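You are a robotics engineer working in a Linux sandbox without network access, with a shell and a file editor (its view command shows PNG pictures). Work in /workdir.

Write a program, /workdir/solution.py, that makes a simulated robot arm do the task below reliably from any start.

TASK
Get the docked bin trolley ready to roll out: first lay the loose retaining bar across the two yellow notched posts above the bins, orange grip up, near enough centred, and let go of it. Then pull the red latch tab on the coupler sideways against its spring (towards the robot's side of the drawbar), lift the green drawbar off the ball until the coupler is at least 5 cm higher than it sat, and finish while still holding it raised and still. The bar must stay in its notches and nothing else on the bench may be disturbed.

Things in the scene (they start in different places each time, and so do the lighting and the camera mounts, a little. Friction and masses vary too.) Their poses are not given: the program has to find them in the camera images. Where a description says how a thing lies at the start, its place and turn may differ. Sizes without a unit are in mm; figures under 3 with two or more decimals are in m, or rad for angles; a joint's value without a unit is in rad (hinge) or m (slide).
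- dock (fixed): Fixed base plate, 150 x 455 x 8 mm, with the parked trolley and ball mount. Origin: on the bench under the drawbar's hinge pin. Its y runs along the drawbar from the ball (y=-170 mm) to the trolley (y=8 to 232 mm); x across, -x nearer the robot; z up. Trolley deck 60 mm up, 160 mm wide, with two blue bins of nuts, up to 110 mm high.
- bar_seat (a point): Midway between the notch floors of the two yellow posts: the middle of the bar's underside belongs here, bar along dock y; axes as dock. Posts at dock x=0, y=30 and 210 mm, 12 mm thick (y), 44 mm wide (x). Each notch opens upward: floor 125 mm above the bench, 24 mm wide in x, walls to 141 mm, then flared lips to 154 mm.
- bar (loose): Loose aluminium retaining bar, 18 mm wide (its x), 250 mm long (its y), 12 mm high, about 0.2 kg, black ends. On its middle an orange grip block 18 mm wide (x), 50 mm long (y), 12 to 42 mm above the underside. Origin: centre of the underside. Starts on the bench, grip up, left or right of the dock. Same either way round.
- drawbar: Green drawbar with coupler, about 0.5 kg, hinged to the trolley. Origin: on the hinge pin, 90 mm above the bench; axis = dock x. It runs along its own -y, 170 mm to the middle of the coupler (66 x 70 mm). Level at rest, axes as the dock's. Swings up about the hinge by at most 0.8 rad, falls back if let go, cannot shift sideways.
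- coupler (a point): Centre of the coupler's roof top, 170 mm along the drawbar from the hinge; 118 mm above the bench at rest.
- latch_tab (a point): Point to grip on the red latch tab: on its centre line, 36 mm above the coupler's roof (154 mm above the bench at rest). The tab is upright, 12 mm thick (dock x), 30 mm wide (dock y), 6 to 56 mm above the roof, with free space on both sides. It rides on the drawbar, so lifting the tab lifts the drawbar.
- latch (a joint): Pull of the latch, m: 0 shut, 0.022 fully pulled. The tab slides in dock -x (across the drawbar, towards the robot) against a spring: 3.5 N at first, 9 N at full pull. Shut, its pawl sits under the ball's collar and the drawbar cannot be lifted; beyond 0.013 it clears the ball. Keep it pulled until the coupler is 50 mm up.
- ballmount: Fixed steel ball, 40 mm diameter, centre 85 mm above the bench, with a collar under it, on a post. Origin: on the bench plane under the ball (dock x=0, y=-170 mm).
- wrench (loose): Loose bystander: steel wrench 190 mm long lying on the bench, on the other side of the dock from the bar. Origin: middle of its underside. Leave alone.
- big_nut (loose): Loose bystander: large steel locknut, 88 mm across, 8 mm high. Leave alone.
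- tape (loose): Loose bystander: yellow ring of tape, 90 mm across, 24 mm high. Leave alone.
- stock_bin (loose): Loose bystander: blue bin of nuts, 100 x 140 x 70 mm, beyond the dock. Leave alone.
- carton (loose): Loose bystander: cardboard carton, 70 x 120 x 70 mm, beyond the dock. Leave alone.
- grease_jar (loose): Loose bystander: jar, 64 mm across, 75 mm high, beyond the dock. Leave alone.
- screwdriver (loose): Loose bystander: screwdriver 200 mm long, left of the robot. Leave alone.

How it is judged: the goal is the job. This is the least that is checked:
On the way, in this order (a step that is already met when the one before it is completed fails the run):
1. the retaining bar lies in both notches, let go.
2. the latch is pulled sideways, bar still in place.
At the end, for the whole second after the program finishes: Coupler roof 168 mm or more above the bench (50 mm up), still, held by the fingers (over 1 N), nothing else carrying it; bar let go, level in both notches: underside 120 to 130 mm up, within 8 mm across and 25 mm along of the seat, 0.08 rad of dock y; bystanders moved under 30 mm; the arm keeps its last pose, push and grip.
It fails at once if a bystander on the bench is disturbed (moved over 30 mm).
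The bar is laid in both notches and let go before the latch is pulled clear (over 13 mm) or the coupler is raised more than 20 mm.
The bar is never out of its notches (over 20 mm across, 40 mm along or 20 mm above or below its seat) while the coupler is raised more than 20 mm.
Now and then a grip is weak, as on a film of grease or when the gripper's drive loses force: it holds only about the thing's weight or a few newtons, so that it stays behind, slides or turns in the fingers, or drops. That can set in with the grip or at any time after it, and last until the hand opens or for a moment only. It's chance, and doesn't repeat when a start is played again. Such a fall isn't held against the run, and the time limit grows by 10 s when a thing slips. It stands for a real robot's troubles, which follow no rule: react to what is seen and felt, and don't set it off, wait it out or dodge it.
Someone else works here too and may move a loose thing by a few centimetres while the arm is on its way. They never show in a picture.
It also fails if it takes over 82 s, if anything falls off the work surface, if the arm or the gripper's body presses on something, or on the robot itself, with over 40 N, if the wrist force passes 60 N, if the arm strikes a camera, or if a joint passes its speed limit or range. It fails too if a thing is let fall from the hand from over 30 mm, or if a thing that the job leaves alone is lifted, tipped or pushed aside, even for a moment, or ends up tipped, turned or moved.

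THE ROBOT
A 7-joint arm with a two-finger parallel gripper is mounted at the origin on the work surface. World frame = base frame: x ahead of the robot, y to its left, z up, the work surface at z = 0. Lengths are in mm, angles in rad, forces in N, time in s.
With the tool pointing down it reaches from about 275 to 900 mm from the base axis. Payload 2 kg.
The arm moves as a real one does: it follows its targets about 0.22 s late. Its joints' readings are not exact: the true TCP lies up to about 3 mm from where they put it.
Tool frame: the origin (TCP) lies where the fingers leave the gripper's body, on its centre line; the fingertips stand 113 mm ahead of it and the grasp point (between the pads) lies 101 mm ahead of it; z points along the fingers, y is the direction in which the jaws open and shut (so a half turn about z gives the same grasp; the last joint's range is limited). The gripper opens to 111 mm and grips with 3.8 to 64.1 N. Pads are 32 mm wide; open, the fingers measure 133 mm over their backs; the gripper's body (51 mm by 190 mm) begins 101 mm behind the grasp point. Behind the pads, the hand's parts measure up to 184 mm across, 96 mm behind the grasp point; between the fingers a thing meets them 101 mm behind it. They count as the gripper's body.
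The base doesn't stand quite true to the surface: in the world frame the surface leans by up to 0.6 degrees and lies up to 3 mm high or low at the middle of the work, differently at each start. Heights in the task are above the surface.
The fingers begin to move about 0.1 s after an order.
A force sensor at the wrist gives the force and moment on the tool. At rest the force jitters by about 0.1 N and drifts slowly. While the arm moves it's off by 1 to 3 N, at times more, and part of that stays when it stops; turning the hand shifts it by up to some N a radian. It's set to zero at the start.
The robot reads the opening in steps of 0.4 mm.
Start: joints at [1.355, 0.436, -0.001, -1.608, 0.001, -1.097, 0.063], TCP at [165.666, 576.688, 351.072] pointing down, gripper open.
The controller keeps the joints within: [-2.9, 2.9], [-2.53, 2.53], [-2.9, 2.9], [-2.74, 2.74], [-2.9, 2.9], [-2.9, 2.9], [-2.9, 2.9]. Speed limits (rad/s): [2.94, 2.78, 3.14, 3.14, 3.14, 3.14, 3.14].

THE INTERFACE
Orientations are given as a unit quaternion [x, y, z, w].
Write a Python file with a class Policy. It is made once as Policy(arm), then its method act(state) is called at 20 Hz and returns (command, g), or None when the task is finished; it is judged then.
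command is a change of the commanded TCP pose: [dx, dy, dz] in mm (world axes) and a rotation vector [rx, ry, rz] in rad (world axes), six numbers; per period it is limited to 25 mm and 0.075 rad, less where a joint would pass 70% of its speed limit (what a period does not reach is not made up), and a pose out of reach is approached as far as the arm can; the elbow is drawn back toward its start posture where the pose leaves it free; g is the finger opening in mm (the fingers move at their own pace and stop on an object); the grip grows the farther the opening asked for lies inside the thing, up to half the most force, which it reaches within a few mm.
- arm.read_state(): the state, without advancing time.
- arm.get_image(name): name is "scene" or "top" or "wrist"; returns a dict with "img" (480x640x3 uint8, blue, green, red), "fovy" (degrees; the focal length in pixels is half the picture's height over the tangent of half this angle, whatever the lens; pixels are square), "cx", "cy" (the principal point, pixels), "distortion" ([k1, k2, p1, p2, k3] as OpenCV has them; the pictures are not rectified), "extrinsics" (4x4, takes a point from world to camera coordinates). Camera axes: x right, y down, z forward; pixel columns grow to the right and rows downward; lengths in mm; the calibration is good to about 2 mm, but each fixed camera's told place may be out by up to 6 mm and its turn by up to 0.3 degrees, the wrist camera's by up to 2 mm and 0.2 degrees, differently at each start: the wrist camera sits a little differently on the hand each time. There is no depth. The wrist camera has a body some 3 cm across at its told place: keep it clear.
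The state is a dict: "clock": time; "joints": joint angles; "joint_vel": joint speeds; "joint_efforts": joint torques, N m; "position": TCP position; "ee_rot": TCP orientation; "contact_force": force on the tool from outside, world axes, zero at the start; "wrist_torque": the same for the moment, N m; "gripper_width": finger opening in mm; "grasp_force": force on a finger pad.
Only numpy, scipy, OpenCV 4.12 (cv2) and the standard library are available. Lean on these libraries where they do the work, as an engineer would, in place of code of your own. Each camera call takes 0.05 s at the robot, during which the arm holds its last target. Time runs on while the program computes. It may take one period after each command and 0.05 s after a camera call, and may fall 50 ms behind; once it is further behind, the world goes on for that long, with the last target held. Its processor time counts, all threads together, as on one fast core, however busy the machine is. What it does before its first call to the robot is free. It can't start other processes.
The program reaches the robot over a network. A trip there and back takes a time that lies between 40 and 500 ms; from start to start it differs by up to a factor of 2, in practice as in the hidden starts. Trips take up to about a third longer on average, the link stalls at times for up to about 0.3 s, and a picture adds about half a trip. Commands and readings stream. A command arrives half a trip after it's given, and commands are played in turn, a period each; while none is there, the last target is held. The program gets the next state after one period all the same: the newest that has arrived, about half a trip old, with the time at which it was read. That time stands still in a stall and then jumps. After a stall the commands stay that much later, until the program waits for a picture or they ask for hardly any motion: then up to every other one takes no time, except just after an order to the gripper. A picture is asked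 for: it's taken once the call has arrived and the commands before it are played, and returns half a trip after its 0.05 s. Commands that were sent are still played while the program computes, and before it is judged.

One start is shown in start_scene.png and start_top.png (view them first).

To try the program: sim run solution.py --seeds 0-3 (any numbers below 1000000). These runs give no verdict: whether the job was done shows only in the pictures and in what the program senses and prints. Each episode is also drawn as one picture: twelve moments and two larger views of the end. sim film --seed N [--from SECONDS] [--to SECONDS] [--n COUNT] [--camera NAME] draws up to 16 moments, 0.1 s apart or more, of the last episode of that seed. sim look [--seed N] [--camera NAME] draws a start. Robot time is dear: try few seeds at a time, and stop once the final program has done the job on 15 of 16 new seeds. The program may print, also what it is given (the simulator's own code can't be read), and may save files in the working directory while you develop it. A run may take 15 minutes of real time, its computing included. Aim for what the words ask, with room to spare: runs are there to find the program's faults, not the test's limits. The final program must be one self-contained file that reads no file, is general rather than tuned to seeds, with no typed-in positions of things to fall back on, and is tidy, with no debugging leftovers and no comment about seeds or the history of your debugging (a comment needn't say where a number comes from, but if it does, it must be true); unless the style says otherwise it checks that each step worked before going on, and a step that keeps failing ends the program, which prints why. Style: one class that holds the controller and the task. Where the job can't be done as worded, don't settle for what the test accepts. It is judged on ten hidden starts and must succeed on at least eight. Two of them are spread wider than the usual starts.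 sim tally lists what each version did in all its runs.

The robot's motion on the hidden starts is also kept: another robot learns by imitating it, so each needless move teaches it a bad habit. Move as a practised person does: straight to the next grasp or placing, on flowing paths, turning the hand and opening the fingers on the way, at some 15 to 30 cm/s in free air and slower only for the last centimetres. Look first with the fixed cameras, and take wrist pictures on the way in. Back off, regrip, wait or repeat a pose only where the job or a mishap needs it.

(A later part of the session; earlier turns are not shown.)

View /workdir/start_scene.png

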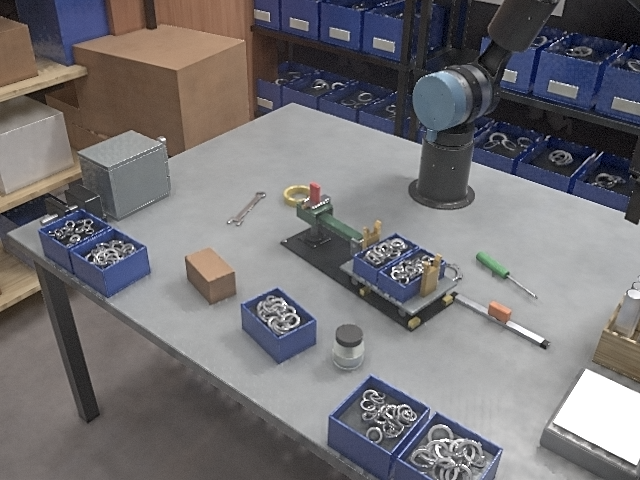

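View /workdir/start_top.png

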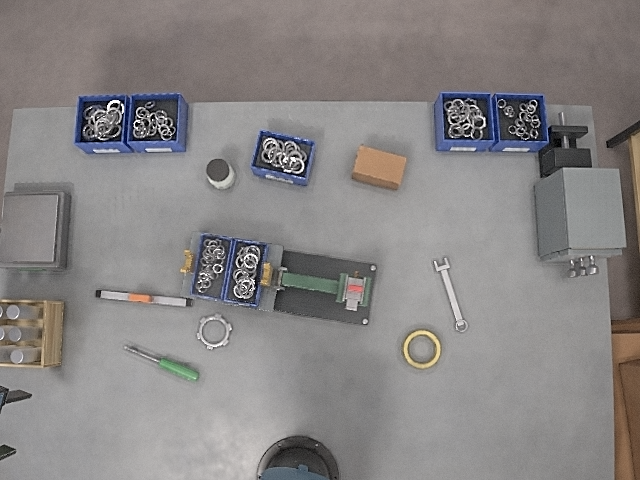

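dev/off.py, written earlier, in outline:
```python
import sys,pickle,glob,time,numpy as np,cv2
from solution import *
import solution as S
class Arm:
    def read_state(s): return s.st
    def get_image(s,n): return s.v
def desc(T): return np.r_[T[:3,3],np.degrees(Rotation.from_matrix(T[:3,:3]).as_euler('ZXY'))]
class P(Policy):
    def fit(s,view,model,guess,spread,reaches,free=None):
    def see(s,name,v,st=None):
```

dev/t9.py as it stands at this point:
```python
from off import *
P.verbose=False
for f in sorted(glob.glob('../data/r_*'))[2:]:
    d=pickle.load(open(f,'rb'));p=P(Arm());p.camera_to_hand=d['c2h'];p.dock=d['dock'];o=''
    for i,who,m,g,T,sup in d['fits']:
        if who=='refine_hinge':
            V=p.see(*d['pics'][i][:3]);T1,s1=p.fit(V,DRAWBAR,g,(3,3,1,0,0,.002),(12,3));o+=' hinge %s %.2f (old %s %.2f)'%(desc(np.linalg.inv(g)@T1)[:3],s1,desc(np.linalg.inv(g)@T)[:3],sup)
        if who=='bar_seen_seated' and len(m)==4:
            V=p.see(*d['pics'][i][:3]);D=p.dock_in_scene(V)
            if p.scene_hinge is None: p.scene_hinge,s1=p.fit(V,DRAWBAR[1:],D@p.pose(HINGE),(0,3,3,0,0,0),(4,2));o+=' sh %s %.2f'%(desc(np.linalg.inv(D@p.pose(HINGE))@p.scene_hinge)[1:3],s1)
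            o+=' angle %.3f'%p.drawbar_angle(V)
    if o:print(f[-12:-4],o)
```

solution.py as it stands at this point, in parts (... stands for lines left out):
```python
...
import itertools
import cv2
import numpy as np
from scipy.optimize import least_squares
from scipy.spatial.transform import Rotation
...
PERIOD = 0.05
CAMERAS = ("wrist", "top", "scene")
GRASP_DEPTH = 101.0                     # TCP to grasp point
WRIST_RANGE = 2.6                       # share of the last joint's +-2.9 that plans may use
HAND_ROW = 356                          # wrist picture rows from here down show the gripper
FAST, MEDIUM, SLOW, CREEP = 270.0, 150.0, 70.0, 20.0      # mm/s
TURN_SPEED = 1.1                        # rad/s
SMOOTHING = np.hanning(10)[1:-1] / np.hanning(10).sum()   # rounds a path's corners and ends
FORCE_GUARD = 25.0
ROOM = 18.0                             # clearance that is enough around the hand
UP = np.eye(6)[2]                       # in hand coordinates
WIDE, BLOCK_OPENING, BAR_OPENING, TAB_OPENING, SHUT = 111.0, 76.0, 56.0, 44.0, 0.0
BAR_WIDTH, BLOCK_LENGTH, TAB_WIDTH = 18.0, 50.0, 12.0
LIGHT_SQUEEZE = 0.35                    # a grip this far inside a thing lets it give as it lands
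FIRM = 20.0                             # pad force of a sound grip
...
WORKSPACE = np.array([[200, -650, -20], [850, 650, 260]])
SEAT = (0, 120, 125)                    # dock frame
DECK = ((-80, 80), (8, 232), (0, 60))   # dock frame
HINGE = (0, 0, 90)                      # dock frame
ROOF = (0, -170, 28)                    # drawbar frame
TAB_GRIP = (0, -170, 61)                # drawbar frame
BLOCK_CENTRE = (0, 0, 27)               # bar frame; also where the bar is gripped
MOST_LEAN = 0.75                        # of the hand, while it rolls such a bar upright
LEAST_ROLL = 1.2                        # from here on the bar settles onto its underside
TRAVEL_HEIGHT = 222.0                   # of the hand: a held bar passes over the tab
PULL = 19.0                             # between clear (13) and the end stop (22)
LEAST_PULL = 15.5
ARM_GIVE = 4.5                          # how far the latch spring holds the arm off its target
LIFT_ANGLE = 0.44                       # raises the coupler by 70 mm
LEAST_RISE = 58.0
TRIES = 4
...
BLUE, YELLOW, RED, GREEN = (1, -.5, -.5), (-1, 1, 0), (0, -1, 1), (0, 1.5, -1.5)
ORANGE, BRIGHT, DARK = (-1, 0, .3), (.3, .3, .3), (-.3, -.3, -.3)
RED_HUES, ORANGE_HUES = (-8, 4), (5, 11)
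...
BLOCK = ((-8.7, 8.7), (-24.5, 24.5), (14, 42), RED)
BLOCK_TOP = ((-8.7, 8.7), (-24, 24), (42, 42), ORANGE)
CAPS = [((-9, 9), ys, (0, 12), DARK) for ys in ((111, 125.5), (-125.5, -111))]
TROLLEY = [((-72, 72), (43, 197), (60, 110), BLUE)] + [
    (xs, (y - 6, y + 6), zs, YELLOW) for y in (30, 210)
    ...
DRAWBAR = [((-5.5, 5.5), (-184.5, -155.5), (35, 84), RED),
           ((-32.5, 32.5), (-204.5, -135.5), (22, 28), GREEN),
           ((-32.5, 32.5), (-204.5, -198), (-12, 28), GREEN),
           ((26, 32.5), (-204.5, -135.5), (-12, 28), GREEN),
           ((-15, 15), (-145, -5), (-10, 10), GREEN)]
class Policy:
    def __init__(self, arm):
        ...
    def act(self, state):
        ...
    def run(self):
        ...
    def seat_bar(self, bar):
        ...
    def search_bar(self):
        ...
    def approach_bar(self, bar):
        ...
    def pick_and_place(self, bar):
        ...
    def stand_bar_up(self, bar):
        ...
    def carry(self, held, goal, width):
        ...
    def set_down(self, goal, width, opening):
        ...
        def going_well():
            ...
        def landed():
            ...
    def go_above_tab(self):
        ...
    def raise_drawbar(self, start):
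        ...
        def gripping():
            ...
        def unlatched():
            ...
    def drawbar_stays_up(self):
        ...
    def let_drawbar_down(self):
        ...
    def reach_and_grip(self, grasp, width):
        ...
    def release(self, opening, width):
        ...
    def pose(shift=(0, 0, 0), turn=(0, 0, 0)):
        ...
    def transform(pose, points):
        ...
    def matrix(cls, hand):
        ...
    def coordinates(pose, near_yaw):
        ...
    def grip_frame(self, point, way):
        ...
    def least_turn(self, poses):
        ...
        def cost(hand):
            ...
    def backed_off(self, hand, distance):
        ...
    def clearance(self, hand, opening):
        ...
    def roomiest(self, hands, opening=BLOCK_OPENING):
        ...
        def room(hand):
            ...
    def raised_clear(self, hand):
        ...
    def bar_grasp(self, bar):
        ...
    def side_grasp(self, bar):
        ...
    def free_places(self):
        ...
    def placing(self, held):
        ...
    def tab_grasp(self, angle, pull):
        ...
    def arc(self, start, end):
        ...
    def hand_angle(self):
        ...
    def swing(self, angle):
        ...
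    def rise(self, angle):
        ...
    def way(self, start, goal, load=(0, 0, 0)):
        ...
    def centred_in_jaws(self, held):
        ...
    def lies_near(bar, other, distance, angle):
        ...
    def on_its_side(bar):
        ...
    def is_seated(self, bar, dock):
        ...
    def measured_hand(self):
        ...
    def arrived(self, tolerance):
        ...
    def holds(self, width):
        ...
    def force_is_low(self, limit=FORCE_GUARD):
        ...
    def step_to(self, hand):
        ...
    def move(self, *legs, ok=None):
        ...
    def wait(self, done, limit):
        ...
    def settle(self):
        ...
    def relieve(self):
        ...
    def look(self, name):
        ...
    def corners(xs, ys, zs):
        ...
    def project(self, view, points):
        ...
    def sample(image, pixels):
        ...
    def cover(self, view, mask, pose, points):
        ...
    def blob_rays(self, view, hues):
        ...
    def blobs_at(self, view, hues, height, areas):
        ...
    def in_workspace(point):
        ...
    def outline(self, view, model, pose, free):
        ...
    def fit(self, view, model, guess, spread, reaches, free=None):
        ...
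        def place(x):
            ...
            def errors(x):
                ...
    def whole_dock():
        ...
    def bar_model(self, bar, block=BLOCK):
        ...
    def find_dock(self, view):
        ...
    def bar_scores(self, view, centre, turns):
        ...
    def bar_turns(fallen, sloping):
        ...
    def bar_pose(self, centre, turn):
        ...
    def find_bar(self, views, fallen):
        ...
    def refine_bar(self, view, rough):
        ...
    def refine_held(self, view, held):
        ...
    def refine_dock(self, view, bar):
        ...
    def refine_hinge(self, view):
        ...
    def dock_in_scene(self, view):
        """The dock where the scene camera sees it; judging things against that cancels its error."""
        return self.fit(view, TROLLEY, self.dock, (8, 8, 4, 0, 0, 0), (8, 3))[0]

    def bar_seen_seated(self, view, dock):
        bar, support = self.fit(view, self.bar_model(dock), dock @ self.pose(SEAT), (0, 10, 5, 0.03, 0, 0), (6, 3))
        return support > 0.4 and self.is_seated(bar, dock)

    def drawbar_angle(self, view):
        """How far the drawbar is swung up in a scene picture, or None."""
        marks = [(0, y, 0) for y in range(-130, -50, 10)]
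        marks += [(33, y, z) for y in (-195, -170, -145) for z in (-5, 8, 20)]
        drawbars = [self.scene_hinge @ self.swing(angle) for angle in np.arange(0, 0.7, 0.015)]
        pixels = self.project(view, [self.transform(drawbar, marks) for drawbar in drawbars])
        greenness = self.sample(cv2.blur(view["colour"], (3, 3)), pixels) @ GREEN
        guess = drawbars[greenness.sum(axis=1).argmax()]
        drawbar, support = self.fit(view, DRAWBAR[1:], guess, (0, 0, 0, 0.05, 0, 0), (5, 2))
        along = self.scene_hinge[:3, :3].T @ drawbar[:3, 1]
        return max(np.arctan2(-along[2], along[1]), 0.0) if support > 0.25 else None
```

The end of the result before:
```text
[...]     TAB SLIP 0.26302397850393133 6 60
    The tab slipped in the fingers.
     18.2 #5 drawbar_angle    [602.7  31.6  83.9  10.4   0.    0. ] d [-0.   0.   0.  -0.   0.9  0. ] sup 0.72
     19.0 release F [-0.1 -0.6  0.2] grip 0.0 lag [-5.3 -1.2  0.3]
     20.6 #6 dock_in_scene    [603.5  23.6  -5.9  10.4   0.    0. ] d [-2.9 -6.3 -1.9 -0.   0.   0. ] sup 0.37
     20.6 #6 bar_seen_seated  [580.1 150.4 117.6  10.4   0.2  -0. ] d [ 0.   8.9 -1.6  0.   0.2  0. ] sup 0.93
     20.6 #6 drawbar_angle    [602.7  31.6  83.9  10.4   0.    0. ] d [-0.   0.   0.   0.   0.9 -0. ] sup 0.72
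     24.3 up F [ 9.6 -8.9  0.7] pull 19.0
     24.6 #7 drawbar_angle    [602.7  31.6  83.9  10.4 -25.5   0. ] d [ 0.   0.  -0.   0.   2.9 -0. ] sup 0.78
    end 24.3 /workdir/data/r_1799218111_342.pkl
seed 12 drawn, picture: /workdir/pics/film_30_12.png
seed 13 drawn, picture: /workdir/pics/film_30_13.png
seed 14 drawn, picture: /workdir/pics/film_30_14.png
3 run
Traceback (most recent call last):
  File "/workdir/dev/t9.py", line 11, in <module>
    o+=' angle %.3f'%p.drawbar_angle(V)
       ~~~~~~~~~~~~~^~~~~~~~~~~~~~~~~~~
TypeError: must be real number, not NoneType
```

```bash
cd /workdir/dev; cat > t10.py <<'E'
from off import *
L=[]
for f,ids in (('r_1799218121_410',(13,14,17)),('r_1799218114_342',(4,5,8)),('r_1799218111_342',(4,5,7))):
    d=pickle.load(open('../data/%s.pkl'%f,'rb'));p=P(Arm());p.camera_to_hand=d['c2h']
    for j in ids:
        V=p.see(*d['pics'][j][:3]);c=(p.project(V,p.transform(d['dock'],[(0,20,110)]))[0]-(95,65)).astype(int)
        im=cv2.resize(V['img'][c[1]:c[1]+130,c[0]:c[0]+180],None,fx=4,fy=4,interpolation=cv2.INTER_CUBIC)
        for i,who,m,g,T,sup in [x for x in d['fits'] if x[0]==j]:
          for q in p.project(V,p.transform(T,p.outline(V,m,T,V['free'])[0])): cv2.circle(im,tuple((((q-c)*4+1.5)*4).round().astype(int)),6,(255,0,255),-1,cv2.LINE_AA,2)
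        L.append(im)
sheet(L,'../pics/z.png',3,1)
E
python3 t10.py
```

View /workdir/pics/z.png

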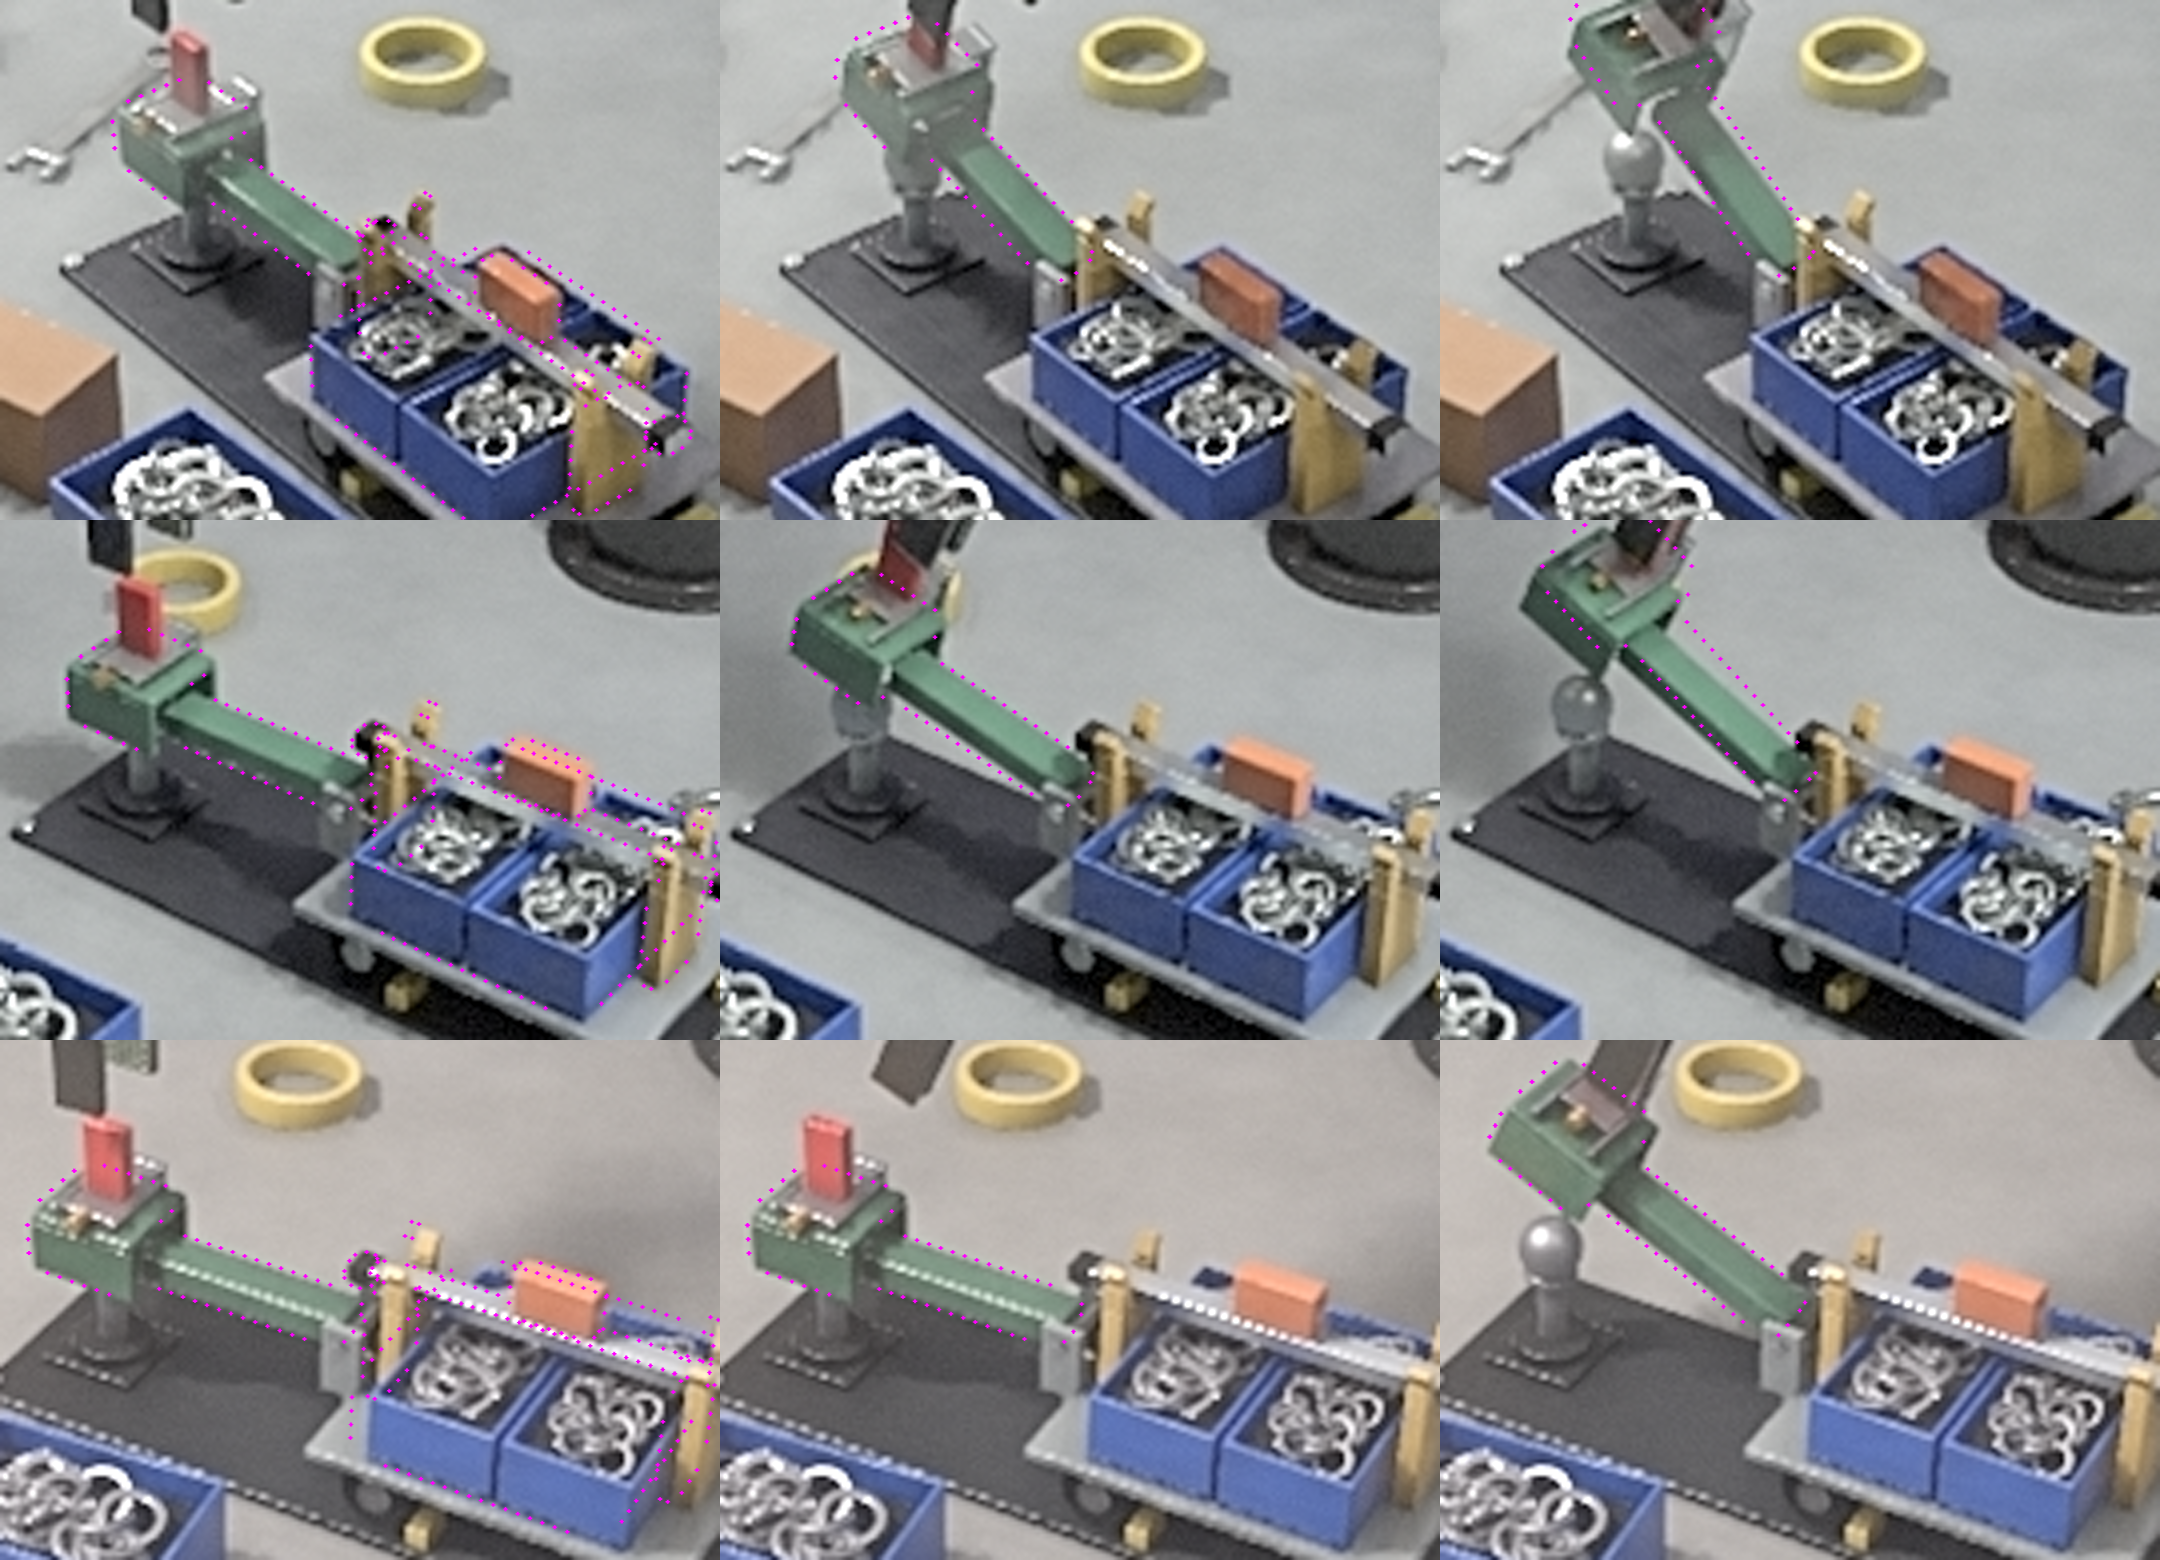

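```bash
cd /workdir; python3 - <<'E'
exec(open('dev/ed.py').read())
i=s.index("    def drawbar_angle")
s=s[:i]+'''    def greenest(self, view, drawbars):
        """Of some drawbar poses, the mean index of those whose silhouette best covers the green."""
        blue, green, red = cv2.split(cv2.blur(view["colour"], (2, 2), anchor=(0, 0)) if False else view["colour"])
        greenness = np.clip((green - np.maximum(blue, red)) / (green + 20) * 20 - 1, -1, 1)
        boxes = [self.corners(*box[:3]) for box in DRAWBAR[1:]]
        pixels = self.project(view, [self.transform(drawbar, boxes) for drawbar in drawbars])
        (left, top), (right, bottom) = np.clip([pixels.min((0, 1, 2)), pixels.max((0, 1, 2))], 0, None).astype(int)
        greenness = greenness[top:bottom + 2, left:right + 2]
        scores = []
        for outline in ((pixels - (left, top)) * 16).astype(np.int32):
            silhouette = np.zeros(greenness.shape, np.uint8)
            for box in outline:
                cv2.fillConvexPoly(silhouette, cv2.convexHull(box), 1, shift=4)
            scores.append(cv2.mean(greenness, silhouette)[0])
        return np.array(scores)
'''
open('dev/tmp_sol.py','w').write(s)
E
cd dev; cat > t11.py <<'E'
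from off import *
import tmp_sol
P.verbose=False;P.greenest=tmp_sol.Policy.greenest
def best(vals,sc):
    w=np.clip(sc-(sc.max()-.12),0,None);return w@vals/w.sum()
for f in sorted(glob.glob('../data/r_*'))[2:]:
    d=pickle.load(open(f,'rb'));p=P(Arm());p.camera_to_hand=d['c2h'];p.dock=d['dock'];o='';H=None
    for j,(n,v,st,k) in enumerate(d['pics']):
        if n!='scene' or not any(x[0]==j for x in d['fits']):continue
        V=p.see(n,v,st);t=time.time()
        if H is None:
            D=p.dock@p.pose(HINGE);sh=p.corners((0,),np.arange(-20,21,2.5),np.arange(-15,16,2.5))
            sc=p.greenest(V,[D@p.pose(x) for x in sh]);H=D@p.pose(best(sh,sc));o+=' shift %s %.2f %.0fms;'%(best(sh,sc)[1:],sc.max(),(time.time()-t)*1e3)
        A=np.arange(-.1,.7,.015);t=time.time();sc=p.greenest(V,[H@p.swing(a) for a in A]);o+=' %.1f(%.2f)'%(np.degrees(best(A,sc)),sc.max())
    if o:print(f[-12:-4],o,'%.0fms'%((time.time()-t)*1e3))
E
python3 t11.py
```

```text
7310_953  shift [ 4.29 -3.34] 0.32 17ms; -1.2(0.32) 7ms
7312_462  shift [2.5  0.17] 0.48 16ms; -1.1(0.48) 8ms
7314_708  shift [ 9.95 12.74] -0.09 15ms; 1.5(-0.12) 5ms
7338_728  shift [10.43  1.15] 0.11 15ms; -1.9(0.11) 5ms
17701_14  shift [0.99 2.94] -0.20 15ms; -0.0(-0.20) 6ms
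7701_248  shift [9.74 7.99] 0.26 14ms; -1.2(0.26) 5ms
7703_224  shift [1.11 8.52] 0.16 15ms; -1.3(0.17) 5ms
7705_752  shift [ 3.53 10.94] -0.08 13ms; -0.1(-0.09) 5ms
7777_224  shift [3.53 7.22] 0.16 17ms; -1.4(0.16) 6ms
7781_752  shift [ 3.61 11.19] -0.08 14ms; -0.1(-0.09) 5ms
7803_248  shift [9.05 9.08] 0.26 15ms; -1.2(0.26) 6ms
7954_401  shift [1.29 6.74] -0.32 14ms; 0.1(-0.33) 5ms
17958_14  shift [8.04 8.36] 0.08 14ms; -1.4(0.07) 5ms
7969_352  shift [6.17 6.27] -0.18 14ms; -0.9(-0.19) 5ms
7982_347  shift [-0.18  2.05] -0.42 13ms; -0.4(-0.42) 12.2(-0.26) 5ms
8111_342  shift [ 4.73 -1.68] 0.11 13ms; -1.2(0.11) -1.1(0.11) -1.2(0.11) 24.5(0.20) 5ms
8114_342  shift [8.26 8.44] 0.29 13ms; -1.2(0.29) 13.2(0.42) 13.3(0.42) -1.2(0.29) 22.9(0.46) 5ms
8121_410  shift [0.37 2.17] -0.01 13ms; -1.4(0.00) 11.6(-0.09) 12.8(-0.02) -1.4(-0.00) 23.7(0.03) 5ms
```

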